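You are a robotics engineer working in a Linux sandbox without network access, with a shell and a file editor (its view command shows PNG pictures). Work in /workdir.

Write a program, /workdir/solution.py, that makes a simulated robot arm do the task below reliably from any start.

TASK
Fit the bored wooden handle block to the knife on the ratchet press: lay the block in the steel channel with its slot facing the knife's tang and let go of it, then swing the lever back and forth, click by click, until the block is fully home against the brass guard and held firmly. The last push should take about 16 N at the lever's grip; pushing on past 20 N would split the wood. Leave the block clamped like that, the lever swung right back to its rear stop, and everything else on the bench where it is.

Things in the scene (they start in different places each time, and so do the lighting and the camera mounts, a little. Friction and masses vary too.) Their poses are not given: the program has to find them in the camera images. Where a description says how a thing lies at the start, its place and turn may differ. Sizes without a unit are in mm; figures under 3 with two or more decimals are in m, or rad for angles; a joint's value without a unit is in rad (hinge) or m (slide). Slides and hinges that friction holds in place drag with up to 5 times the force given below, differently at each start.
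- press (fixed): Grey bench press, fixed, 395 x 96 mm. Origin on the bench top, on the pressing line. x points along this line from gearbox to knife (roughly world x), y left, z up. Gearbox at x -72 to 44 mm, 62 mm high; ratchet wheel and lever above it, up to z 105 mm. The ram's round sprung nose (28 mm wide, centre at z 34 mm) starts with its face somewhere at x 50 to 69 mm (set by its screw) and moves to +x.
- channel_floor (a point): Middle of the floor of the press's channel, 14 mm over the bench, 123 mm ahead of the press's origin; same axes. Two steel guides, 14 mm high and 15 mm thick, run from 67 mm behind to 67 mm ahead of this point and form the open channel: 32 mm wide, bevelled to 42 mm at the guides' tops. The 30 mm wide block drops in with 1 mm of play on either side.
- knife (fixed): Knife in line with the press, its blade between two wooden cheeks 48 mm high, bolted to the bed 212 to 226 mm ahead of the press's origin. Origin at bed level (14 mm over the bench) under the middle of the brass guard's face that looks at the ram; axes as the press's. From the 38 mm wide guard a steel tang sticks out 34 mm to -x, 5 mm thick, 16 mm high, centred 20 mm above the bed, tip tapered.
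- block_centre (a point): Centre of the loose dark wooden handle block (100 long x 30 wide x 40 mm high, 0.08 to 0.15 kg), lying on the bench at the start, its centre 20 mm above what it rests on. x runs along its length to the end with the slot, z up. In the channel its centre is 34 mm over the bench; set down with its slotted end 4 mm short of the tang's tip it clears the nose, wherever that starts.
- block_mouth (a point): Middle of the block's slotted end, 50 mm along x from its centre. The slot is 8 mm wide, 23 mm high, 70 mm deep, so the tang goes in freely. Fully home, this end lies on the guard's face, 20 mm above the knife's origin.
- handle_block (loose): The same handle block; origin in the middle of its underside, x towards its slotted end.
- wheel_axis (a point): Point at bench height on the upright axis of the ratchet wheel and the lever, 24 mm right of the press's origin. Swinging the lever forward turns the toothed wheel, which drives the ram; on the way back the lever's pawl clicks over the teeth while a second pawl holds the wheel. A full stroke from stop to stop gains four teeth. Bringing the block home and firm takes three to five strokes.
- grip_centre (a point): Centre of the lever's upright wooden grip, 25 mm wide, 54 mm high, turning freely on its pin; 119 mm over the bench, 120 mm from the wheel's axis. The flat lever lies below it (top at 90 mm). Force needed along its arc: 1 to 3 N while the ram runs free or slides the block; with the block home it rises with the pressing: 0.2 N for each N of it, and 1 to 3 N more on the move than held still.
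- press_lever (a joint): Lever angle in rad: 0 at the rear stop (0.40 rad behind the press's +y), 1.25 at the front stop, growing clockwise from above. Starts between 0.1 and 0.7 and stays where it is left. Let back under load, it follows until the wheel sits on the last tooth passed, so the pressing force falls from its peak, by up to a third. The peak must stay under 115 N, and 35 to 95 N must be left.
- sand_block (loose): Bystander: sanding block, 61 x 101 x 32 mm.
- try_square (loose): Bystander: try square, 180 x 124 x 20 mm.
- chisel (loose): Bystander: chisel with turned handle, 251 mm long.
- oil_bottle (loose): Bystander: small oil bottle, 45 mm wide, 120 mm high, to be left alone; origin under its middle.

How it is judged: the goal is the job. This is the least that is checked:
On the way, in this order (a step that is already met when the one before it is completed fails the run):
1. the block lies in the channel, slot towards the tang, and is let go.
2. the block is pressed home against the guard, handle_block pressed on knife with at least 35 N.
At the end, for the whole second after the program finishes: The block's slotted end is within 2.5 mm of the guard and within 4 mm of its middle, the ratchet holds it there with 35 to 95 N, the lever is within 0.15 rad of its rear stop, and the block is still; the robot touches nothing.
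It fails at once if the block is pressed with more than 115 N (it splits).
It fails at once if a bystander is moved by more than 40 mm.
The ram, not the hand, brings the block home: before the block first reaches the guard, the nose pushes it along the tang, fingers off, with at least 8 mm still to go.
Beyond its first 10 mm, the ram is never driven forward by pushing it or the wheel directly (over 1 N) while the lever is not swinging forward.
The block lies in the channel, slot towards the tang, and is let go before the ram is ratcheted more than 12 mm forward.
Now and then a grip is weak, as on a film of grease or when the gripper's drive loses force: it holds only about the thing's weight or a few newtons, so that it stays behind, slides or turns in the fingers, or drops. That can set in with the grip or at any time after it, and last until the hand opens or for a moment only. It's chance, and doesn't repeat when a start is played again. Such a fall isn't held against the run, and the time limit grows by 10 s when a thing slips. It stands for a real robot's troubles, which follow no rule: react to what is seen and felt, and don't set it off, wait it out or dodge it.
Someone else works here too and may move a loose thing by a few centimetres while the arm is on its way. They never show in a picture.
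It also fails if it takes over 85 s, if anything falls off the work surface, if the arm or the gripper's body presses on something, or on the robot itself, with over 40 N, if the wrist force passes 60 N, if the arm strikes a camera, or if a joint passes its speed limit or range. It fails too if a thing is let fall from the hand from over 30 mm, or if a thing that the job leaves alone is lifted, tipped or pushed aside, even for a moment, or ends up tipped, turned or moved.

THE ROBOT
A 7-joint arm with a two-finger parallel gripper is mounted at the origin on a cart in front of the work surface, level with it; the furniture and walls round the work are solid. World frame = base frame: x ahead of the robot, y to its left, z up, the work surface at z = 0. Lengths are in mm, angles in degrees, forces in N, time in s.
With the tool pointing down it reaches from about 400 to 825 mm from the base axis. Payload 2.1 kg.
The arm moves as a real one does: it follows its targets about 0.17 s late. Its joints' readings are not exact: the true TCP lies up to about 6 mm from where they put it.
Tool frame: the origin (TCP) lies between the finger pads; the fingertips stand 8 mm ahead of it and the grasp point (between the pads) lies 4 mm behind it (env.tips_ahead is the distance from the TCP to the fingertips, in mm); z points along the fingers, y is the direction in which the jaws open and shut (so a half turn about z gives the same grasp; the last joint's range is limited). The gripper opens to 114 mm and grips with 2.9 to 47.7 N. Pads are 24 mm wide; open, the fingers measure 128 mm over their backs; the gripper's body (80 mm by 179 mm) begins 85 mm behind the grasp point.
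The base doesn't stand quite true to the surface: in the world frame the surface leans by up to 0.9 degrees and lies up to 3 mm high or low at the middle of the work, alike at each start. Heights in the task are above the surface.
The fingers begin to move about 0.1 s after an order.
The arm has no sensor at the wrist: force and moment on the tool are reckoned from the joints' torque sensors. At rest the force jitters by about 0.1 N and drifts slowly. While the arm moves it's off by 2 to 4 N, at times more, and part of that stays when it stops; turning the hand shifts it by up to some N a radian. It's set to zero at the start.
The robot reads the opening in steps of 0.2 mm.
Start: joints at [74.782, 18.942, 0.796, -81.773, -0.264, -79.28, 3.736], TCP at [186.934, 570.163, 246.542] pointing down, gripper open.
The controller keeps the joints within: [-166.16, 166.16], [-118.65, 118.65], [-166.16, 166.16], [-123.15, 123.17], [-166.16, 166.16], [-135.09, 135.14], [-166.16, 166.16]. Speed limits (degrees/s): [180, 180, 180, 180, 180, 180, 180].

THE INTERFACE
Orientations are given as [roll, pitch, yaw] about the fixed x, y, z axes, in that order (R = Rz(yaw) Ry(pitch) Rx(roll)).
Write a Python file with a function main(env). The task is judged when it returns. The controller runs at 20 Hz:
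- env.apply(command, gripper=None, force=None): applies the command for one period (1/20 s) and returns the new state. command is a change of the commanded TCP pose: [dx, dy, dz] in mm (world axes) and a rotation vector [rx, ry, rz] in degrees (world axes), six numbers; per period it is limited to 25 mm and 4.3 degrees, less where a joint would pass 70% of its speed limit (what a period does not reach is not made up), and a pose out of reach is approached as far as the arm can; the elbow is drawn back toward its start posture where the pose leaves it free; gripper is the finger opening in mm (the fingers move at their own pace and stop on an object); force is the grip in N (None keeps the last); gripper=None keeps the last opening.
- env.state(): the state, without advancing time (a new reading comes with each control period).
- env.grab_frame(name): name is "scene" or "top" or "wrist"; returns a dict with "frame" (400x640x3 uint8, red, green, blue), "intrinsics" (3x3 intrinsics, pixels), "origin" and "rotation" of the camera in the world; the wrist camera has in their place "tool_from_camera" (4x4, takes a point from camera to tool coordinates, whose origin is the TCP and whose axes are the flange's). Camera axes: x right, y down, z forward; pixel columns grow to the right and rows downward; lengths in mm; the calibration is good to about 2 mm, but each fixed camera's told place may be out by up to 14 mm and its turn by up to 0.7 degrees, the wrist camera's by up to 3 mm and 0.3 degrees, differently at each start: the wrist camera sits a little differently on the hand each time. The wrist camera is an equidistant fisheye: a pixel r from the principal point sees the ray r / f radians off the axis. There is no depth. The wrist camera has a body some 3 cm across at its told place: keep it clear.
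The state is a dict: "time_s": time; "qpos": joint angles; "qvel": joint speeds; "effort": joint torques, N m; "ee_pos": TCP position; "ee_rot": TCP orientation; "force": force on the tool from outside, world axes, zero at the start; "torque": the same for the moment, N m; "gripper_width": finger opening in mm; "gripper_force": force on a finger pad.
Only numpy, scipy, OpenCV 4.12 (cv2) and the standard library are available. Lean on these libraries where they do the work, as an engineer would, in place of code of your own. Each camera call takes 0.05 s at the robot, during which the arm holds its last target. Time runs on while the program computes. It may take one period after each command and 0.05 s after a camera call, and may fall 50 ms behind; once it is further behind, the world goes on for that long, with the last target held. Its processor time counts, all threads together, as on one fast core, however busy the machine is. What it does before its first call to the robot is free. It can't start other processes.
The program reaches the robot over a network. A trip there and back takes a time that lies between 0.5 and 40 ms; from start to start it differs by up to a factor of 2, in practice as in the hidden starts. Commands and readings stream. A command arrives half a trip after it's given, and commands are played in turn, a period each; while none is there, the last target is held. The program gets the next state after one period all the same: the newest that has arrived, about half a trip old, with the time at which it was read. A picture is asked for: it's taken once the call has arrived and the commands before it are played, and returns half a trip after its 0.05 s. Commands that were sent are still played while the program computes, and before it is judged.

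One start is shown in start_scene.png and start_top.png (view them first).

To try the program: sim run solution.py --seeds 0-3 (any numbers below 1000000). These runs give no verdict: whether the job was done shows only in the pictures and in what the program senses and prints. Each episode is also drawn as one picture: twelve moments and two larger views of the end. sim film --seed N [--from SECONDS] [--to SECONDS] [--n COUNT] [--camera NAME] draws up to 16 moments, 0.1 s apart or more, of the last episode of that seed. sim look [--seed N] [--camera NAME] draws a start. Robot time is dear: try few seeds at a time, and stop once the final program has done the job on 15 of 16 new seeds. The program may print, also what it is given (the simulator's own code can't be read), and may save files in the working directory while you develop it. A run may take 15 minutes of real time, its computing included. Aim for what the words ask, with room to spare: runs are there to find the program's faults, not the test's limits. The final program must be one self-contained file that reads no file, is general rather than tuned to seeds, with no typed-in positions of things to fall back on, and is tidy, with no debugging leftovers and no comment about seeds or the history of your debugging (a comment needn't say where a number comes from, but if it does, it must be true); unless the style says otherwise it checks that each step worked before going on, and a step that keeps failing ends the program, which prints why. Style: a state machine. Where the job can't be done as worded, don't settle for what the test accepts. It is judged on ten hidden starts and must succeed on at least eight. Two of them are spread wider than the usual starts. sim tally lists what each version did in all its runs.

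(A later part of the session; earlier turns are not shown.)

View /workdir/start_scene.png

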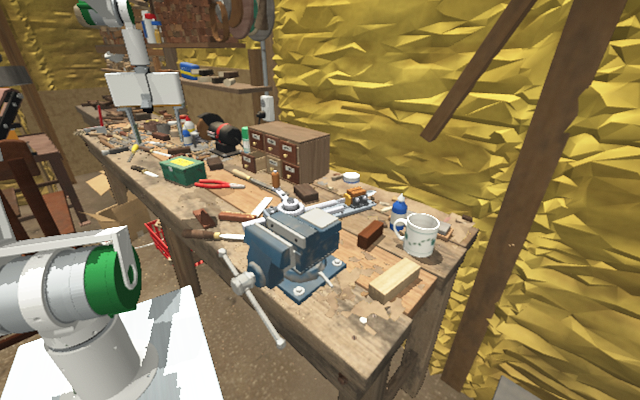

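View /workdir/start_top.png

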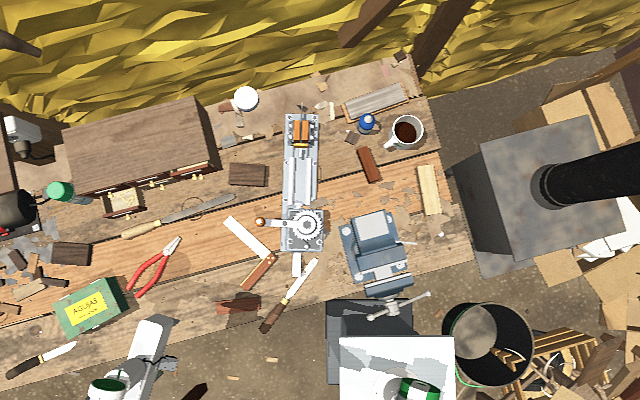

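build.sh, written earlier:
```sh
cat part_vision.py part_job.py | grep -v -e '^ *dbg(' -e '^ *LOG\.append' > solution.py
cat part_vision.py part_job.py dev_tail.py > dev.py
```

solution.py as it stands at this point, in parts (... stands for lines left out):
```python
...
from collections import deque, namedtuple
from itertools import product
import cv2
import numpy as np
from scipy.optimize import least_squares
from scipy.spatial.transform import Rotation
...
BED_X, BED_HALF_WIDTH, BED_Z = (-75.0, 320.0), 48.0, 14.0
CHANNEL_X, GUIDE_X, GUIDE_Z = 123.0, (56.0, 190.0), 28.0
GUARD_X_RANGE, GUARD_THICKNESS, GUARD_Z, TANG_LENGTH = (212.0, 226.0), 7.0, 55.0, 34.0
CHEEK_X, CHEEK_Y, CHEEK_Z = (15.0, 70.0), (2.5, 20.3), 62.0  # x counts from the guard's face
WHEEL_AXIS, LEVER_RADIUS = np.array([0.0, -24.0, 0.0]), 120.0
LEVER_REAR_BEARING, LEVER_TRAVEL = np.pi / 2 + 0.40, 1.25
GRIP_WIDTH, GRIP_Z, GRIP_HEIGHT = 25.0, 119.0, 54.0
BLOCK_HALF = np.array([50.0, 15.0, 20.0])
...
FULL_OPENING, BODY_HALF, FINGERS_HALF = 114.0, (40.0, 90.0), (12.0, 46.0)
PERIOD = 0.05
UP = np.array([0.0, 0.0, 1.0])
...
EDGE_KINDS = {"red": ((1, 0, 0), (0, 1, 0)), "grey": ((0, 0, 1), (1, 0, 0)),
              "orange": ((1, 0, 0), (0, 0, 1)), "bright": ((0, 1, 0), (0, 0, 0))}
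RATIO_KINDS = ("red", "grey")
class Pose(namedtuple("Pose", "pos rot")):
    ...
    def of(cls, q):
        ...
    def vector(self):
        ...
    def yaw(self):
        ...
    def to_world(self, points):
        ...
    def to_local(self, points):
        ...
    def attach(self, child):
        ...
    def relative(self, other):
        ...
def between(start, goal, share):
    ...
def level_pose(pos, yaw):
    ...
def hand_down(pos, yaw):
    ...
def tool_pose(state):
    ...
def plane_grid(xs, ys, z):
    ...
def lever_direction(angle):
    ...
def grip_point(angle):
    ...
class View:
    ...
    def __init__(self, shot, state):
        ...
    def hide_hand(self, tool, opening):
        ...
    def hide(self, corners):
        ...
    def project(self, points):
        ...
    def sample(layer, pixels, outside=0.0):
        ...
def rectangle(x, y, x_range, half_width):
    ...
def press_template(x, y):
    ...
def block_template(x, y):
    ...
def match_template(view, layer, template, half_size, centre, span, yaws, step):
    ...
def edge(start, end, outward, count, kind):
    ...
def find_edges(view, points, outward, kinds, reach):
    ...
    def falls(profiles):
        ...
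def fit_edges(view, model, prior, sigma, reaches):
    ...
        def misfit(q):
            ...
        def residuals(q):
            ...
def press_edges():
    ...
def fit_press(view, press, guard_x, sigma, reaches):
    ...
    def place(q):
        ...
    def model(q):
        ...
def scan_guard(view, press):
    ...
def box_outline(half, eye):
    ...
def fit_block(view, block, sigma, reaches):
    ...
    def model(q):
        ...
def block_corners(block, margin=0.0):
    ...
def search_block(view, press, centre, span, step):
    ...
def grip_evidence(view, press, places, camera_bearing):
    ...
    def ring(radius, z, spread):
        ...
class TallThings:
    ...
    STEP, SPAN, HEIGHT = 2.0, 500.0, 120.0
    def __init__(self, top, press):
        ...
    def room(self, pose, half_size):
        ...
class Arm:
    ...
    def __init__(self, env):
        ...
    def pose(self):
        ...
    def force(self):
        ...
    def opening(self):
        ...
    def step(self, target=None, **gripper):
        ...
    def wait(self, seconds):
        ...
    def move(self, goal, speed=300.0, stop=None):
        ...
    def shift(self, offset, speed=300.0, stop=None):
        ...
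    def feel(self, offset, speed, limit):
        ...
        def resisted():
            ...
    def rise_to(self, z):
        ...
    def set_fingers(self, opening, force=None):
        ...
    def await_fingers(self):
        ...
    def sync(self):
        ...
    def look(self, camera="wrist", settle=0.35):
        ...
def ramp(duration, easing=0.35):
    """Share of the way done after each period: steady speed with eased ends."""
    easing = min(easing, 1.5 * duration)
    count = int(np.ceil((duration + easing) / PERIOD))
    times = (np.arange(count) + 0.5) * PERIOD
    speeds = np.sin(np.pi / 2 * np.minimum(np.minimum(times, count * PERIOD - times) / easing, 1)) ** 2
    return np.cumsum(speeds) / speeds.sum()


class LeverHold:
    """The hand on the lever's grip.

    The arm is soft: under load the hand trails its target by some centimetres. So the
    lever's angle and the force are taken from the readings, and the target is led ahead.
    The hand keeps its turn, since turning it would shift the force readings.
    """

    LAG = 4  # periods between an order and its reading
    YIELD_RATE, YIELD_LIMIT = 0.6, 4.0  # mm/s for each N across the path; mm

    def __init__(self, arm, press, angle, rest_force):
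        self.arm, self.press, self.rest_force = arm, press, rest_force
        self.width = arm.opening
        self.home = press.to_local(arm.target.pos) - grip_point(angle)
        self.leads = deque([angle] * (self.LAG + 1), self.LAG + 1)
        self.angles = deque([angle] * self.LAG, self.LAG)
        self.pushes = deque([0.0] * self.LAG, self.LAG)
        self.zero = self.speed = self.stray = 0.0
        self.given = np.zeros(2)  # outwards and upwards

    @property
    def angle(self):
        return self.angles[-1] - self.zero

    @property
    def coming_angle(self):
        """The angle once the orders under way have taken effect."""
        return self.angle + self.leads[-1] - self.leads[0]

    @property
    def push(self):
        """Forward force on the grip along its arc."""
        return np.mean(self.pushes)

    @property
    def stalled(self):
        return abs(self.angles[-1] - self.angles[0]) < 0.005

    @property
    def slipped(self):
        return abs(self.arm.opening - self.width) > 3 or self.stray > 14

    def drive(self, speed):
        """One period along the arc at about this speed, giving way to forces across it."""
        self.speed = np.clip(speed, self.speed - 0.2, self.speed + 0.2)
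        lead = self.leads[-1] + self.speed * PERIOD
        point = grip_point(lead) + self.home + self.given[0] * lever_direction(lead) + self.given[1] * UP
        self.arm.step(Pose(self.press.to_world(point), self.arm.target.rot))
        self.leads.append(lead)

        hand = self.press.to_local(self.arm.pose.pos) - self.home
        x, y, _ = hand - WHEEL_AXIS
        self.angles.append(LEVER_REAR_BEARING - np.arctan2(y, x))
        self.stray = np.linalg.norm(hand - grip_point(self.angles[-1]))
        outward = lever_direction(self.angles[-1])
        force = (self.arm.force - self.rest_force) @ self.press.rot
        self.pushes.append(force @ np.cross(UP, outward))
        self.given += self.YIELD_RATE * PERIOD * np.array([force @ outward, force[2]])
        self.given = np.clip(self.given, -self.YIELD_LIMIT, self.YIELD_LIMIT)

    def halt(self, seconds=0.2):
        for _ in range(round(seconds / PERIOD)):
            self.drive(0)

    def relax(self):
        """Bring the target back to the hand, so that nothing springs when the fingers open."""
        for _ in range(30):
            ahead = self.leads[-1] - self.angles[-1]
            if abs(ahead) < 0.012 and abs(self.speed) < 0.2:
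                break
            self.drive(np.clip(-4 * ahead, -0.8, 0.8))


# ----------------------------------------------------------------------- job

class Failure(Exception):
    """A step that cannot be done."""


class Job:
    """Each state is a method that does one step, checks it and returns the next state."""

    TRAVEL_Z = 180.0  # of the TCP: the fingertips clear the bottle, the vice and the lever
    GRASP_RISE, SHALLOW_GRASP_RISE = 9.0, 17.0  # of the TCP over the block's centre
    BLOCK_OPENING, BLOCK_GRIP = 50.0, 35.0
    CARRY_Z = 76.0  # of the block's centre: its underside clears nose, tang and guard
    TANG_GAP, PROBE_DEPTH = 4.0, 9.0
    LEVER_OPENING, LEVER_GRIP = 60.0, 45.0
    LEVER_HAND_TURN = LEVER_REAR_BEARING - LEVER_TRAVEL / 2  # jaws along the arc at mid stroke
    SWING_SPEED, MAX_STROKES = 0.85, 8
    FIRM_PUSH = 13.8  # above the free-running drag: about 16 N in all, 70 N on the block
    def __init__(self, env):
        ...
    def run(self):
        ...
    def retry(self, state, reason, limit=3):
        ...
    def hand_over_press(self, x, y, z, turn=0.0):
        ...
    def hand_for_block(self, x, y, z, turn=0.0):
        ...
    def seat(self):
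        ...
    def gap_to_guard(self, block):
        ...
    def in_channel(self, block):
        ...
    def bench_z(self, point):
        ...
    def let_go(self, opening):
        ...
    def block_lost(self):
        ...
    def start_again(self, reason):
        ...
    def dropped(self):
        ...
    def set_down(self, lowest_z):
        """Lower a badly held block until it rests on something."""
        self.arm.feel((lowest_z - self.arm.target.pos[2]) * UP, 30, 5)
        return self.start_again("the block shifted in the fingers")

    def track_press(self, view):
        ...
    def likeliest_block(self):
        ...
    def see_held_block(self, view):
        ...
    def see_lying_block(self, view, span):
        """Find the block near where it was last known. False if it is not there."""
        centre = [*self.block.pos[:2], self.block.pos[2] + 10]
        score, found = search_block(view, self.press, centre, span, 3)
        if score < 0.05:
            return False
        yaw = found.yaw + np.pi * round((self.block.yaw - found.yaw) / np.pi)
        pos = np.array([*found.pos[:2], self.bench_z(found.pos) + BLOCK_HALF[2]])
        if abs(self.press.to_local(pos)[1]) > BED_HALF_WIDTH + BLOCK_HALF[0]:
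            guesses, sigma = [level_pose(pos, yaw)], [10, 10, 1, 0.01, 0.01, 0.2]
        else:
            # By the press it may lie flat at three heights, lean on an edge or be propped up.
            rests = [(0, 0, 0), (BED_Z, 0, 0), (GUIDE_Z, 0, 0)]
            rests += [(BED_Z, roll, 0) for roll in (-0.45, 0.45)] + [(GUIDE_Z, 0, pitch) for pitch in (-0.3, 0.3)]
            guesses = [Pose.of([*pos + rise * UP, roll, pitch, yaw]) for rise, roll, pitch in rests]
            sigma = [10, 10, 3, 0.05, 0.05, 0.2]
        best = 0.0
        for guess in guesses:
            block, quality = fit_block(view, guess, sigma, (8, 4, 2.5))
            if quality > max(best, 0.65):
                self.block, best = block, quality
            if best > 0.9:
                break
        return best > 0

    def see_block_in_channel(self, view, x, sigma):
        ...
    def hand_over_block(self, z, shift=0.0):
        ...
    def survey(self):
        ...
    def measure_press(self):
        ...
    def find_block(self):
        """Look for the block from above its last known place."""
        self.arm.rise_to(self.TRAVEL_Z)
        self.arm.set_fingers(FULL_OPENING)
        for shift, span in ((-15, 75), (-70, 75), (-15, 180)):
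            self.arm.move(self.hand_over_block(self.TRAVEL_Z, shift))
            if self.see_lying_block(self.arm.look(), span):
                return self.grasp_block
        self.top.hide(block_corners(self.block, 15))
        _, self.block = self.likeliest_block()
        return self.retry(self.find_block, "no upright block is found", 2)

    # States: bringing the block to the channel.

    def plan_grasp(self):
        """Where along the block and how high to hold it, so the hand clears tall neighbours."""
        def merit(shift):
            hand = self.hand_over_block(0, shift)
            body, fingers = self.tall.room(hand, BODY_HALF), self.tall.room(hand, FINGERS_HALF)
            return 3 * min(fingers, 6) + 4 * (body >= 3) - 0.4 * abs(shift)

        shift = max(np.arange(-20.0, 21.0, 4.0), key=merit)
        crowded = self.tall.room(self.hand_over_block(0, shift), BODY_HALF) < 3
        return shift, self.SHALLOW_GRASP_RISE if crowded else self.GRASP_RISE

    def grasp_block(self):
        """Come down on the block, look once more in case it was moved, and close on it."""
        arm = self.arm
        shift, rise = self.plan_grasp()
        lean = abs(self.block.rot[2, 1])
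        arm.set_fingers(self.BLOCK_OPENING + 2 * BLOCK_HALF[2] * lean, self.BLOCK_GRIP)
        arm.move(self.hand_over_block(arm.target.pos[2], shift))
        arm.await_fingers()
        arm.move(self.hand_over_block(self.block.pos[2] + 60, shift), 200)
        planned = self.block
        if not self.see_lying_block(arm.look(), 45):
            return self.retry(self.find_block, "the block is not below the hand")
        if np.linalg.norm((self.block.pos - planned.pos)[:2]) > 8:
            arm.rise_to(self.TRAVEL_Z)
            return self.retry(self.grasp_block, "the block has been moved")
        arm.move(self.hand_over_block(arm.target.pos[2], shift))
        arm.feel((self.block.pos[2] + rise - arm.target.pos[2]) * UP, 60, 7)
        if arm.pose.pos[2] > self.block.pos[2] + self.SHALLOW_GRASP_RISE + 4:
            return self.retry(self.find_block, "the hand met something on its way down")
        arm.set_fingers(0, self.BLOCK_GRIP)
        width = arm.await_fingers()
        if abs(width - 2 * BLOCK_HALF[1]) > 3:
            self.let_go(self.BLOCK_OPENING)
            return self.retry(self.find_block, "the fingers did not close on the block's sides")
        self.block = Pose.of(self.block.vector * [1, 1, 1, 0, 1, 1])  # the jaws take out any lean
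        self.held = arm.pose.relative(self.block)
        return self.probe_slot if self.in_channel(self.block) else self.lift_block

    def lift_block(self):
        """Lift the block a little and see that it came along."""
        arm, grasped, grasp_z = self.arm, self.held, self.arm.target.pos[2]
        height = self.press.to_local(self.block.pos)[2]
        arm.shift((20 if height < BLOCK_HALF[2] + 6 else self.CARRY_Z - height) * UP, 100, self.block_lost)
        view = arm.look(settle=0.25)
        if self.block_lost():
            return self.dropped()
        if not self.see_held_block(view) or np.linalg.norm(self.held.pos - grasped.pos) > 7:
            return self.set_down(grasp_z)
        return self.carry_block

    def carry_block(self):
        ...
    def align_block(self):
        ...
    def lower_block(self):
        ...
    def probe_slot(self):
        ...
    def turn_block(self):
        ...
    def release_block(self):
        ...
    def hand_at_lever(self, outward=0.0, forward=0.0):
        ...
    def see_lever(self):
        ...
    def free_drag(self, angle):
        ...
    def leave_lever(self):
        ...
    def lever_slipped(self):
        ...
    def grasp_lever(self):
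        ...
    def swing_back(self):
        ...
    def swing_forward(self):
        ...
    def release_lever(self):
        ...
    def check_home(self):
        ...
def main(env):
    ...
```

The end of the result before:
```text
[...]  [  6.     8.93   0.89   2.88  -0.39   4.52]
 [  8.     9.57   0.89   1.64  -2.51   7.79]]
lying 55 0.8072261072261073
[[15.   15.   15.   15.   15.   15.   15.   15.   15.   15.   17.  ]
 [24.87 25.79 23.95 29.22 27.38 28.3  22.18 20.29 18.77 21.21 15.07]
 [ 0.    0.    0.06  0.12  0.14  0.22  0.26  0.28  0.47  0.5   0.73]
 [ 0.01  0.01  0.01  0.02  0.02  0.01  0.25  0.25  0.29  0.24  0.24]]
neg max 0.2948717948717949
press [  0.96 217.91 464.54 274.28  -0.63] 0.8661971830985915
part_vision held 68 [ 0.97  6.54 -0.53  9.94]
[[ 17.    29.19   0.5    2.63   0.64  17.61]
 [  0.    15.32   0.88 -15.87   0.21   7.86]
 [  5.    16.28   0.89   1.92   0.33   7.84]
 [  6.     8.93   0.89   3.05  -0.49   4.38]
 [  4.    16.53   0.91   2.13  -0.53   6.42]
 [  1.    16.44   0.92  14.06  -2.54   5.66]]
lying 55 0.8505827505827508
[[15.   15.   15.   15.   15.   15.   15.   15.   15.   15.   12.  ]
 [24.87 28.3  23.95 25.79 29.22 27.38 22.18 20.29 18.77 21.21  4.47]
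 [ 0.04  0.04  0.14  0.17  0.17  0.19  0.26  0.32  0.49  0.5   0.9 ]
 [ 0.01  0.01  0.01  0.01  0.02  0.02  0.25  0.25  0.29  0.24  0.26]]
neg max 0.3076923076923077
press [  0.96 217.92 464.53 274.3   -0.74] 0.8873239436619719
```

```bash
cd /workdir; python3 - <<'E'
s=open('part_job.py').read()
def rep(a,b):
    global s
    assert s.count(a)==1,(s.count(a),a)
    s=s.replace(a,b)
rep('''        if abs(width - 2 * BLOCK_HALF[1]) > 3:''','''        if not -3 < width - 2 * BLOCK_HALF[1] < (8 if lean > 0.15 else 3):  # leaning, it may be wedged''')
rep('''        self.block = Pose.of(self.block.vector * [1, 1, 1, 0, 1, 1])  # the jaws take out any lean
        self.held = arm.pose.relative(self.block)
        return self.probe_slot if self.in_channel(self.block) else self.lift_block''','''        upright = Pose.of(self.block.vector * [1, 1, 1, 0, 1, 1])  # the jaws take out any lean
        self.held = arm.pose.relative(upright)
        return self.probe_slot if self.in_channel(self.block) else self.lift_block''')
rep('''        self.arm.feel((lowest_z - self.arm.target.pos[2]) * UP, 30, 5)
''','''        self.arm.wait(0.2)
        if not self.block_lost():
            self.arm.feel((lowest_z - self.arm.target.pos[2]) * UP, 30, 5)
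''')
open('part_job.py','w').write(s)
E
sh build.sh; python3 -m pyflakes solution.py; (cat dev.py inj_drop.py; echo "YDROP=-8") > dev_d.py; sim run dev_d.py --seeds 14 | sed -n '1,2p;/INJECT/,$p'
```

```text
seed 14: ran (49.78 s, 1.45 s of it while the program computed)
  peaks (forces smoothed over 0.04 s; joint_speed as a share of its limit): {'wrist_N': 10.24, 'joint_speed': 0.19}
    INJECT -6.528082376127917
               . held 0 0.455 [   2.37    0.21    6.48 -179.94   -4.52    0.53]
               . held -0.3 0.474 [  -0.24    1.03    6.94 -179.89   18.74    1.12]
               . held 0.3 0.45 [   2.73    0.11    4.86 -179.93  -11.07    0.42]
             setback: the block shifted in the fingers
     12.7 s  find_block
               . lying 0.183 0.244 [126.59 -12.17  27.45   3.08  -3.01   5.89]
               . lying 0.183 0.244 [128.82  -7.2   36.16   0.59  -2.14  12.03]
               . lying 0.183 0.218 [129.09  -7.62  48.53   1.75  -3.03  11.48]
               . lying 0.183 0.872 [130.46  -7.58  37.95 -39.88  -0.61   0.14]
               . lying 0.183 0.897 [128.61  -6.64  38.95  38.79   0.91  -0.04]
               . lying 0.183 0.231 [127.69  -8.52  47.23  -0.99 -21.47  11.48]
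               . lying 0.183 0.208 [127.96  -7.27  45.97   1.23  18.78  12.88]
     14.3 s  grasp_block
               . room 0.0 False 85.145 138.74
               . lying 0.232 0.269 [127.01  -3.37  25.73  -3.25  -0.99   6.44]
               . lying 0.232 0.526 [127.57  -0.56  34.17  -4.38  -1.49  -0.04]
               . lying 0.232 0.487 [129.17  -0.55  47.21   0.45  -0.6    0.08]
               . lying 0.232 0.795 [128.74  -7.84  43.63 -36.58  -0.04  -0.  ]
               . lying 0.232 0.821 [128.74  -6.4   41.68  39.34  -0.93  -0.  ]
               . lying 0.232 0.474 [126.95   0.6   42.81   2.71 -16.5   -1.71]
               . lying 0.232 0.458 [128.59  -1.08  49.63   0.03  16.78   2.1 ]
               . width 34.476
     18.8 s  lift_block
               . held 0 0.452 [   1.61    1.94    7.23 -179.93    1.67    1.37]
               . held -0.3 0.389 [   1.18    0.77    4.38 -179.88   19.76   -0.03]
               . held 0.3 0.359 [   1.91    2.86    9.63 -179.93  -13.82    2.04]
             setback: the block shifted in the fingers
     22.1 s  find_block
               . lying 0.22 0.513 [127.4    7.59  23.1    0.1   -2.93  -0.16]
               . lying 0.22 0.577 [128.18   7.09  38.07   3.11  -2.32  -0.15]
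               . lying 0.22 0.603 [129.91   5.98  43.58   1.49   2.24   0.46]
               . lying 0.22 0.91 [128.78  -0.6   36.79 -28.66  -0.24  -0.08]
     23.9 s  grasp_block
               . room 0.0 False 90.824 144.478
               . lying 0.257 0.205 [127.23  -1.04  22.    -6.77  -2.71  10.27]
               . lying 0.257 0.218 [129.22  -0.06  39.37  -2.06  -1.72  10.11]
               . lying 0.257 0.526 [129.62   5.63  43.     0.38   0.73   0.15]
               . lying 0.257 0.795 [127.72  -0.77  36.59 -31.52  -2.09  -0.08]
               . lying 0.257 0.987 [129.18   1.03  39.35  31.43   0.14  -0.01]
               . width 38.556
             setback: the fingers did not close on the block's sides
     28.7 s  find_block
               . lying 0.252 0.59 [127.66  -6.13  26.95   4.02  -1.76  -0.23]
               . lying 0.252 0.564 [128.41  -5.67  37.04   3.17  -0.62  -0.39]
               . lying 0.252 0.385 [131.68  -5.64  47.09   1.25  -0.45  -0.35]
               . lying 0.252 0.885 [128.54  -0.79  37.19 -30.02  -0.43  -0.31]
               . lying 0.252 1.0 [128.48   0.61  37.23  30.36  -0.83  -0.23]
     30.4 s  grasp_block
               . room 0.0 False 92.105 145.734
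               . lying 0.247 0.333 [128.07  -5.    30.24   4.29  -0.98   1.43]
               . lying 0.247 0.551 [128.78  -4.99  37.79   4.55  -0.04  -0.35]
               . lying 0.247 0.231 [130.46  -0.22  51.27   4.56  -2.53   7.51]
               . lying 0.247 0.808 [127.74  -0.97  36.96 -31.43  -2.15  -0.37]
               . lying 0.247 1.0 [129.01   0.86  39.29  30.91  -0.29  -0.22]
               . width 38.556
             setback: the fingers did not close on the block's sides
     35.3 s  find_block
               . lying 0.244 0.577 [127.32  -5.57  28.46   5.41  -1.79  -0.35]
               . lying 0.244 0.564 [127.81  -5.39  36.62   4.36  -1.42  -0.35]
               . lying 0.244 0.41 [130.65  -5.82  46.23   0.86  -2.19  -0.15]
               . lying 0.244 0.885 [127.96  -0.72  37.04 -30.4   -1.08  -0.51]
               . lying 0.244 1.0 [128.15   0.64  37.75  30.65  -1.14  -0.29]
     37.1 s  grasp_block
               . room 0.0 False 92.286 145.949
               . lying 0.247 0.487 [126.92  -7.3   27.12  -0.05  -0.9   -0.22]
               . lying 0.247 0.308 [129.43   0.19  40.33   3.45   1.32   8.69]
               . lying 0.247 0.5 [129.29  -5.59  44.2    0.31   0.59  -0.37]
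               . lying 0.247 0.769 [127.26  -0.89  37.06 -31.73  -2.25  -0.42]
               . lying 0.247 1.0 [128.5    0.96  39.36  31.26  -0.23  -0.26]
               . width 38.556
             setback: the fingers did not close on the block's sides
     41.9 s  find_block
               . lying 0.247 0.577 [126.57  -6.69  27.25   1.62  -1.91  -0.28]
               . lying 0.247 0.577 [127.34  -6.27  36.19   1.13  -0.89  -0.34]
               . lying 0.247 0.385 [130.6   -5.64  47.25   0.79   0.1   -0.42]
               . lying 0.247 0.897 [127.82  -0.47  37.62 -30.62   0.23  -0.47]
               . lying 0.247 1.0 [127.77   0.89  38.09  31.02  -0.59  -0.29]
     43.7 s  grasp_block
               . room 0.0 False 92.621 146.343
               . lying 0.252 0.487 [126.12   8.57  25.13   2.31  -1.04  -0.35]
               . lying 0.252 0.5 [127.97   6.14  40.27  -0.07  -0.42  -0.25]
               . lying 0.252 0.513 [128.23   6.28  42.65   0.94  -0.71  -0.39]
               . lying 0.252 0.795 [126.81  -0.64  36.79 -32.5   -2.07  -0.46]
               . lying 0.252 0.987 [128.07   1.13  39.53  31.52  -0.21  -0.31]
               . width 38.556
    Giving up: the fingers did not close on the block's sides.
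seed 14 drawn, picture: /workdir/pics/film_34_14.png
1 run
```

```bash
cd /workdir; python3 - <<'E'
s=open('part_job.py').read()
def rep(a,b):
    global s
    assert s.count(a)==1,(s.count(a),a)
    s=s.replace(a,b)
rep('''            rests += [(BED_Z, roll, 0) for roll in (-0.45, 0.45)] + [(GUIDE_Z, 0, pitch) for pitch in (-0.3, 0.3)]
''','''            rests += [(BED_Z + 3, roll, 0) for roll in (-0.45, 0.45, -1.1, 1.1)]
            rests += [(GUIDE_Z, 0, pitch) for pitch in (-0.3, 0.3)]
''')
rep('''            if self.see_lying_block(self.arm.look(), span):
                return self.grasp_block
''','''            if not self.see_lying_block(self.arm.look(), span):
                continue
            _, y, _, roll, _, yaw = self.press.relative(self.block).vector
            if abs(y) < 15 and abs(yaw) < 0.15 and abs(roll) > 0.15:
                return self.retry(self.right_block, "the block leans in the channel", 2)
            return self.grasp_block
''')
rep('''    def plan_grasp(self):''','''    def right_block(self):
        """Push a block that leans in the channel upright with one finger, from either side."""
        arm, opening = self.arm, 80.0
        x, z = self.press.to_local(self.block.pos)[0], GUIDE_Z + 14
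        arm.set_fingers(opening, self.BLOCK_GRIP)
        arm.move(self.hand_over_press(x, 0, z + 45), 200)
        arm.wait(0.2)
        if not arm.feel(-45 * UP, 60, 7):
            for side in (-1, 1):
                arm.feel(side * (opening / 2 - BLOCK_HALF[1] + 2) * self.press.rot[:, 1], 50, 7)
                arm.move(self.hand_over_press(x, 0, z), 100)
        return self.find_block

    def plan_grasp(self):''')
rep('''        if not -3 < width - 2 * BLOCK_HALF[1] < (8 if lean > 0.15 else 3):  # leaning, it may be wedged''','''        if abs(width - 2 * BLOCK_HALF[1]) > 3:''')
open('part_job.py','w').write(s)
E
sh build.sh; (cat dev.py inj_drop.py; echo "YDROP=-8") > dev_d.py; sim run dev_d.py --seeds 14 | sed -n '1,2p;/INJECT/,$p'; (cat dev.py inj_drop.py; echo "YDROP=-72") > dev_d.py; sim run dev_d.py --seeds 9 | sed -n '1,2p;/INJECT/,$p'
```

```text
seed 14: ran (24.18 s, 0.32 s of it while the program computed)
  peaks (forces smoothed over 0.04 s; joint_speed as a share of its limit): {'wrist_N': 2.71, 'joint_speed': 0.19}
    INJECT -6.3932192067247415
               . held 0 0.477 [  4.98   1.2    8.79 179.94  -0.12   0.21]
               . held -0.3 0.372 [  3.15   2.02   8.95 179.93  13.86   0.01]
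               . held 0.3 0.455 [  4.39   0.53   8.26 179.87 -17.14   0.05]
             setback: the block shifted in the fingers
     12.7 s  find_block
               . lying 0.209 1.0 [130.78   1.06  29.72   0.25  -3.19   0.21]
     14.3 s  grasp_block
               . room 0.0 False 91.519 145.157
               . lying 0.235 1.0 [131.99   0.69  33.58  -0.08  -0.85   0.04]
               . width 29.784
     18.5 s  probe_slot
               . held 0 0.932 [  1.2   -0.     8.27 179.94  -0.6    0.14]
               . probe True 9.792
     21.1 s  release_block
               . seat 1.0 [130.69  -1.01  33.98  -0.18  -0.74  -0.05] [np.float64(132.97688779155908), 0, np.float64(34.0)]
     22.9 s  <lambda>
    Done: the block is clamped home and the lever is at its rear stop.
seed 14 drawn, picture: /workdir/pics/film_35_14.png
1 run
seed 9: ran (31.27 s, 0.97 s of it while the program computed)
  peaks (forces smoothed over 0.04 s; joint_speed as a share of its limit): {'wrist_N': 8.45, 'joint_speed': 0.33}; upsets: ['handle_block was moved 22 mm at 4.0 s']
    INJECT -67.62889557016146
     11.7 s  align_block
             setback: the block slipped from the fingers
     12.9 s  find_block
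               . lying 0.087 0.282 [117.5    0.16  26.15   2.61  -4.32  -5.73]
               . lying 0.087 0.321 [109.12  -4.37  33.87  -1.71  -0.81   0.21]
               . lying 0.087 0.282 [109.67  -3.82  47.99  -2.25  -0.7    0.11]
               . lying 0.087 0.885 [120.41   3.91  39.89 -34.41   2.77   0.19]
               . lying 0.087 0.564 [107.89   5.    42.9   35.97  -0.26   0.08]
               . lying 0.087 0.564 [105.66   4.99  37.   -65.73   1.51   0.11]
               . lying 0.087 0.551 [100.55   4.25  34.17  66.27   0.99   0.05]
               . lying 0.087 0.282 [ 98.78  -3.75  51.78  -2.77 -19.56   1.04]
               . lying 0.087 0.319 [113.1   -2.91  47.79   0.5   17.18  -0.68]
             setback: the block leans in the channel
     14.4 s  right_block
     20.4 s  find_block
               . lying 0.091 0.577 [117.72  16.23  26.84   2.35  -4.25  -0.21]
               . lying 0.091 0.59 [119.57  15.3   33.79   1.56   0.57   0.22]
               . lying 0.091 0.282 [115.67  14.61  48.1    3.4   -1.94  -0.08]
               . lying 0.091 0.897 [120.59   6.24  39.88 -37.75   1.88   0.13]
               . lying 0.091 0.821 [119.99   7.25  43.49  37.23   0.22   0.1 ]
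               . lying 0.091 1.0 [120.24   7.12  35.12 -60.46   1.57   0.14]
             setback: the block leans in the channel
     22.2 s  right_block
     28.1 s  find_block
               . lying 0.085 0.577 [120.88  -2.14  21.93   1.11  -1.09   0.21]
               . lying 0.085 0.551 [121.8   -1.12  32.64   1.79   0.82   0.05]
               . lying 0.085 0.474 [122.25   0.08  48.04   2.04   0.51   0.01]
               . lying 0.085 0.923 [122.52   6.2   40.04 -38.24   2.09   0.07]
    Giving up: the block leans in the channel.
seed 9 drawn, picture: /workdir/pics/film_36_9.png
1 run
```

```bash
cd /workdir; cat > inj_lean.py <<'E'

_low=Job.lower_block; _n=[0]
def lower_block(self):
    _n[0]+=1
    if _n[0]>1: return _low(self)
    for z in (76,43):
        b=self.press.attach(Pose.of([self.seat[0],YL,z,ROLL,0,0])); r=b.rot@self.held.rot.T
        self.arm.move(Pose(b.pos-r@self.held.pos,r),40); self.arm.wait(.5)
    self.let_go(40); self.arm.shift(-self.arm.target.rot[:,2]*50,100); print('INJECT')
    self.block=self.press.attach(level_pose(self.seat,0)); return self.find_block
Job.lower_block=lower_block
Job.grasp_lever=lambda self:None
E
(cat dev.py inj_lean.py; echo "YL=-4;ROLL=0.52") > dev_d.py; sim run dev_d.py --seeds 15 | sed -n '1,2p;/INJECT/,$p'
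```

```text
seed 15: ran (36.63 s, 0.81 s of it while the program computed)
  peaks (forces smoothed over 0.04 s; joint_speed as a share of its limit): {'wrist_N': 8.15, 'joint_speed': 0.38}
    INJECT
     17.1 s  find_block
               . lying 0.066 0.615 [132.25 -11.63  23.28   1.41  -6.28  -1.17]
               . lying 0.066 0.705 [133.6  -11.37  32.13  -2.66  -2.92  -0.05]
               . lying 0.066 0.615 [135.81 -10.96  41.62  -3.34   2.5   -0.79]
               . lying 0.066 0.859 [135.46  -5.89  37.37 -22.74   2.01  -0.11]
               . lying 0.066 1.0 [135.08  -4.17  36.66  21.94  -0.     0.03]
             setback: the block leans in the channel
     19.3 s  right_block
     25.5 s  find_block
               . lying 0.059 0.282 [129.    -5.76  23.21  -0.66  -3.36 -15.01]
               . lying 0.059 0.282 [132.86  -5.43  33.27   1.22   0.   -13.49]
               . lying 0.059 0.231 [137.81  -5.74  46.49   1.33   0.29 -13.25]
               . lying 0.059 0.782 [136.01  -7.44  43.21 -37.62  -0.12   0.05]
               . lying 0.059 0.885 [131.83  -6.39  40.99  38.77   1.54  -0.05]
               . lying 0.059 0.885 [131.04  -6.72  34.65 -59.32   1.61  -0.04]
               . lying 0.059 1.0 [131.5   -7.16  36.13  60.47   0.8   -0.01]
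             setback: the block leans in the channel
     27.2 s  right_block
     33.4 s  find_block
               . lying 0.118 0.449 [125.97   4.09  23.84  -1.84  -0.97  -4.92]
               . lying 0.118 0.256 [130.01   2.95  35.22  -2.12  -0.73  -4.54]
               . lying 0.118 0.628 [135.     3.24  48.93  -7.33  -2.16   0.01]
               . lying 0.118 0.782 [131.4   -1.    40.36 -32.81   1.23   0.3 ]
               . lying 0.118 0.859 [127.34   0.27  38.87  36.26   0.72   0.23]
               . lying 0.118 0.885 [127.02   0.19  34.85 -65.95   1.89   0.37]
               . lying 0.118 1.0 [126.99  -0.66  33.3   67.99   0.11   0.18]
    Giving up: the block leans in the channel.
seed 15 drawn, picture: /workdir/pics/film_37_15.png
1 run
```

```bash
cd /workdir; python3 - <<'E'
s=open('part_job.py').read()
def rep(a,b):
    global s
    assert s.count(a)==1,(s.count(a),a)
    s=s.replace(a,b)
a=s.index('    def right_block'); b=s.index('    def plan_grasp')
s=s[:a]+'''    def right_block(self):
        """Push a block that leans in the channel upright with the finger it leans towards."""
        arm, opening = self.arm, 90.0
        x, _, _, roll, _, _ = self.press.relative(self.block).vector
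        arm.set_fingers(opening, self.BLOCK_GRIP)
        arm.move(self.hand_over_press(x, 0, GUIDE_Z + 60), 200)
        arm.wait(0.2)
        if not arm.feel(-40 * UP, 60, 7):
            push = np.sign(roll) * (opening / 2 - BLOCK_HALF[1] + 3) * self.press.rot[:, 1]
            arm.feel(push, 40, 8)
            arm.shift(-0.3 * push)
        return self.find_block

'''+s[b:]
rep('if best > 0.9:','if best > 0.96:')
open('part_job.py','w').write(s)
E
sh build.sh; (cat dev.py inj_lean.py; echo "YL=-4;ROLL=0.52") > dev_d.py; sim run dev_d.py --seeds 15 | sed -n '1,2p;/INJECT/,$p';  (cat dev.py inj_lean.py; echo "YL=7;ROLL=-0.62") > dev_d.py; sim run dev_d.py --seeds 16 | sed -n '1,2p;/INJECT/,$p'
```

```text
seed 15: ran (33.03 s, 0.71 s of it while the program computed)
  peaks (forces smoothed over 0.04 s; joint_speed as a share of its limit): {'wrist_N': 9.56, 'joint_speed': 0.37}
    INJECT
     16.4 s  find_block
               . lying 0.07 0.705 [131.99 -12.04  21.36  -0.7   -6.21  -0.44]
               . lying 0.07 0.641 [132.65 -10.9   29.85   2.67  -5.45  -1.34]
               . lying 0.07 0.513 [136.4   -8.66  42.46   3.3    4.71  -0.59]
               . lying 0.07 0.859 [135.28  -6.19  37.45 -22.24   2.15  -0.04]
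               . lying 0.07 1.0 [134.82  -4.45  36.15  21.39   0.43   0.05]
             setback: the block leans in the channel
     18.5 s  right_block
     22.7 s  find_block
               . lying 0.156 0.551 [132.12   1.98  26.24  -2.01   0.37   0.12]
               . lying 0.156 0.59 [132.67   1.62  29.19  -2.31  -1.89  -0.12]
               . lying 0.156 0.486 [129.5    0.5   48.02  -1.08   0.28   0.2 ]
               . lying 0.156 0.897 [132.15  -6.55  35.23 -40.74  -1.62   0.02]
               . lying 0.156 0.962 [132.5   -5.69  37.12  40.12  -1.5   -0.02]
             setback: the block leans in the channel
     25.4 s  right_block
     29.7 s  find_block
               . lying 0.066 0.564 [124.41   2.14  21.95  -0.78  -1.51  -0.1 ]
               . lying 0.066 0.59 [125.89   1.51  31.68  -0.32   1.67   0.03]
               . lying 0.066 0.487 [126.     0.57  48.88   1.1   -0.8   -0.08]
               . lying 0.066 0.91 [128.15  -7.16  37.4  -38.55  -1.12  -0.05]
               . lying 0.066 0.872 [126.6   -6.15  39.83  37.83   2.    -0.07]
               . lying 0.066 0.885 [125.93  -6.42  33.72 -60.97   2.17  -0.17]
               . lying 0.066 1.0 [126.1   -6.97  34.61  62.95   0.94  -0.16]
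    Giving up: the block leans in the channel.
seed 15 drawn, picture: /workdir/pics/film_38_15.png
1 run
seed 16: ran (35.03 s, 0.59 s of it while the program computed)
  peaks (forces smoothed over 0.04 s; joint_speed as a share of its limit): {'wrist_N': 8.68, 'joint_speed': 0.3}; upsets: ['handle_block was moved 20 mm at 3.3 s']
    INJECT
     16.5 s  find_block
               . lying 0.231 0.692 [132.93  11.27  17.47   1.04  -1.87   0.11]
               . lying 0.231 0.603 [133.32  10.24  32.01   1.61  -2.18  -0.  ]
               . lying 0.231 0.423 [138.39   7.57  47.5   -2.23  -1.8   -0.21]
               . lying 0.231 1.0 [134.44   3.88  36.67 -19.72   0.1    0.01]
             setback: the block leans in the channel
     18.7 s  right_block
     22.9 s  find_block
               . lying 0.226 1.0 [132.12  -1.84  31.09  -0.61  -1.32  -0.17]
     24.8 s  grasp_block
               . room 0.0 False 114.131 159.168
               . lying 0.192 1.0 [132.99  -0.44  33.43   0.3   -1.21  -0.04]
               . width 29.784
     29.1 s  probe_slot
               . held 0 0.932 [  1.99  -0.99   7.52 179.95   0.05  -0.08]
               . probe True 10.224
     31.9 s  release_block
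               . seat 1.0 [133.31  -1.    34.21  -0.08  -1.55   0.08] [np.float64(136.50986351476917), 0, np.float64(34.0)]
     33.7 s  <lambda>
    Done: the block is clamped home and the lever is at its rear stop.
seed 16 drawn, picture: /workdir/pics/film_39_16.png
1 run
```

```bash
cd /workdir; python3 - <<'E'
s=open('part_job.py').read()
def rep(a,b):
    global s
    assert s.count(a)==1,(s.count(a),a)
    s=s.replace(a,b)
a=s.index('    def right_block'); b=s.index('    def plan_grasp')
s=s[:a]+s[b:]
a=s.index('            if not self.see_lying_block(self.arm.look(), span):'); b=s.index('        self.top.hide(block_corners')
s=s[:a]+'''            if self.see_lying_block(self.arm.look(), span):
                return self.grasp_block
'''+s[b:]
rep('''        lean = abs(self.block.rot[2, 1])
        arm.set_fingers(self.BLOCK_OPENING + 2 * BLOCK_HALF[2] * lean, self.BLOCK_GRIP)''','''        arm.set_fingers(self.BLOCK_OPENING, self.BLOCK_GRIP)''')
a=s.index('''        arm.move(self.hand_over_block(arm.target.pos[2], shift))
        arm.feel('''); b=s.index('''            return self.retry(self.find_block, "the hand met''')
s=s[:a]+'''
        # The hand leans with a block that has come to rest on an edge.
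        roll, pitch, yaw = self.block.vector[3:]
        if abs(roll) > self.MAX_LEAN:
            return self.retry(self.find_block, "the block has fallen on its side", 1)
        roll, rise = (roll, self.SHALLOW_GRASP_RISE) if abs(roll) > 0.15 else (0.0, rise)
        approach = Pose.of([*self.block.pos, roll, 0, yaw])
        arm.move(approach.attach(hand_down([shift, 0, 60], 0)))
        if roll:
            arm.wait(0.4)
        arm.feel(approach.rot[:, 2] * (rise - 60), 60, 7)
        if approach.to_local(arm.pose.pos)[2] > self.SHALLOW_GRASP_RISE + 4:
'''+s[b:]
rep('''        upright = Pose.of(self.block.vector * [1, 1, 1, 0, 1, 1])  # the jaws take out any lean
        self.held = arm.pose.relative(upright)
''','''        self.held = arm.pose.relative(Pose.of([*self.block.pos, roll, pitch, yaw]))
''')
rep('''    BLOCK_OPENING, BLOCK_GRIP = 50.0, 35.0''','''    BLOCK_OPENING, BLOCK_GRIP, MAX_LEAN = 50.0, 35.0, 0.72''')
rep('''height < BLOCK_HALF[2] + 6 else''','''height < BLOCK_HALF[2] + 4 else''')
open('part_job.py','w').write(s)
E
sh build.sh; python3 -m pyflakes solution.py; (cat dev.py inj_lean.py; echo "YL=-4;ROLL=0.52") > dev_d.py; sim run dev_d.py --seeds 15 | sed -n '1,2p;/INJECT/,$p';  (cat dev.py inj_lean.py; echo "YL=8;ROLL=-0.75") > dev_d.py; sim run dev_d.py --seeds 17 | sed -n '1,2p;/INJECT/,$p'
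```

```text
seed 15: ran (35.43 s, 0.47 s of it while the program computed)
  peaks (forces smoothed over 0.04 s; joint_speed as a share of its limit): {'wrist_N': 7.64, 'joint_speed': 0.37}
    INJECT
     17.0 s  find_block
               . lying 0.072 0.615 [132.32 -11.63  22.41   0.69  -6.13  -0.99]
               . lying 0.072 0.769 [133.83 -11.14  32.43  -2.45  -2.53  -0.04]
               . lying 0.072 0.551 [135.25 -11.55  39.59  -1.41   1.07  -3.1 ]
               . lying 0.072 0.859 [135.63  -5.83  38.18 -22.16   2.23  -0.11]
               . lying 0.072 1.0 [135.1   -4.13  36.5   21.81  -0.02   0.02]
     19.1 s  grasp_block
               . room 0.0 False 34.186 79.155
               . lying 0.183 0.692 [133.28 -10.55  18.41  -0.21  -1.04   0.04]
               . lying 0.183 0.5 [134.95  -9.26  36.3   -0.87  -1.5   -0.03]
               . lying 0.183 0.321 [135.79  -8.15  43.34   0.47  -1.7    0.01]
               . lying 0.183 0.692 [135.3   -5.39  37.35 -21.52  -0.51   0.05]
               . lying 0.183 0.987 [135.7   -2.98  39.24  21.8   -0.45   0.03]
               . width 29.784
     24.3 s  lift_block
               . held 0 0.98 [   1.2    -3.3    15.61 -179.85   -0.47    0.04]
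     25.4 s  carry_block
               . path 87.919 87.037
     26.3 s  align_block
               . held 0 1.0 [   1.18   -3.43   15.76 -179.81   -0.27   -0.04]
               . align [-0.51 -1.74  0.18] [ 0.07 -0.21 -0.09] [473.23 251.86  -0.34  -0.23   0.53  -3.03]
     27.0 s  lower_block
               . lower 2.294
     29.8 s  probe_slot
               . held 0 0.939 [   1.01   -3.43   16.14 -179.76    0.03    0.  ]
               . probe True 8.739
     32.3 s  release_block
               . seat 1.0 [134.77   0.57  33.09   0.22  -0.59   0.02] [np.float64(137.23281392844694), 0, np.float64(34.0)]
     34.1 s  <lambda>
    Done: the block is clamped home and the lever is at its rear stop.
seed 15 drawn, picture: /workdir/pics/film_40_15.png
1 run
seed 17: ran (36.71 s, 0.64 s of it while the program computed)
  peaks (forces smoothed over 0.04 s; joint_speed as a share of its limit): {'wrist_N': 35.21, 'joint_speed': 0.3}
    INJECT
     17.7 s  find_block
               . lying 0.341 0.603 [124.06   7.72  30.69  -2.95  -2.15  -0.14]
               . lying 0.341 0.654 [125.01   6.09  36.02  -6.82   0.09  -0.02]
               . lying 0.341 0.269 [129.67   2.19  48.38  -0.63  -0.97  -7.6 ]
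               . lying 0.341 1.0 [125.21   2.29  36.51 -22.59  -0.12  -0.12]
     20.0 s  grasp_block
               . room 0.0 False 95.729 144.999
               . lying 0.337 0.462 [123.63  -3.1   22.02  -0.5   -1.04   0.01]
               . lying 0.337 0.513 [125.42  -2.78  37.81  -2.95  -0.83   0.06]
               . lying 0.337 0.449 [126.58  -0.09  48.52   2.82  -0.61   0.13]
               . lying 0.337 1.0 [125.71   2.46  37.94 -23.19   0.06  -0.01]
               . width 29.784
     25.3 s  lift_block
               . held 0 0.978 [  0.59  -1.2   14.95 179.96   0.48   0.06]
     26.4 s  carry_block
               . path 143.983 141.387
     27.4 s  align_block
               . held 0 1.0 [  0.81  -1.01  14.66 179.9   -0.29   0.13]
               . align [-0.48 -1.14  0.41] [-0.05  0.75 -0.09] [478.99 276.79   0.88  -0.41   0.63  -4.26]
     28.1 s  lower_block
               . lower 1.043
     31.0 s  probe_slot
               . held 0 0.933 [  0.57  -1.02  14.99 179.88  -0.07   0.14]
               . probe True 8.763
     33.5 s  release_block
               . seat 1.0 [125.89  -0.92  33.12   0.2   -1.25  -0.03] [np.float64(126.7362258989217), 0, np.float64(34.0)]
     35.3 s  <lambda>
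    Done: the block is clamped home and the lever is at its rear stop.
seed 17 drawn, picture: /workdir/pics/film_41_17.png
1 run
```

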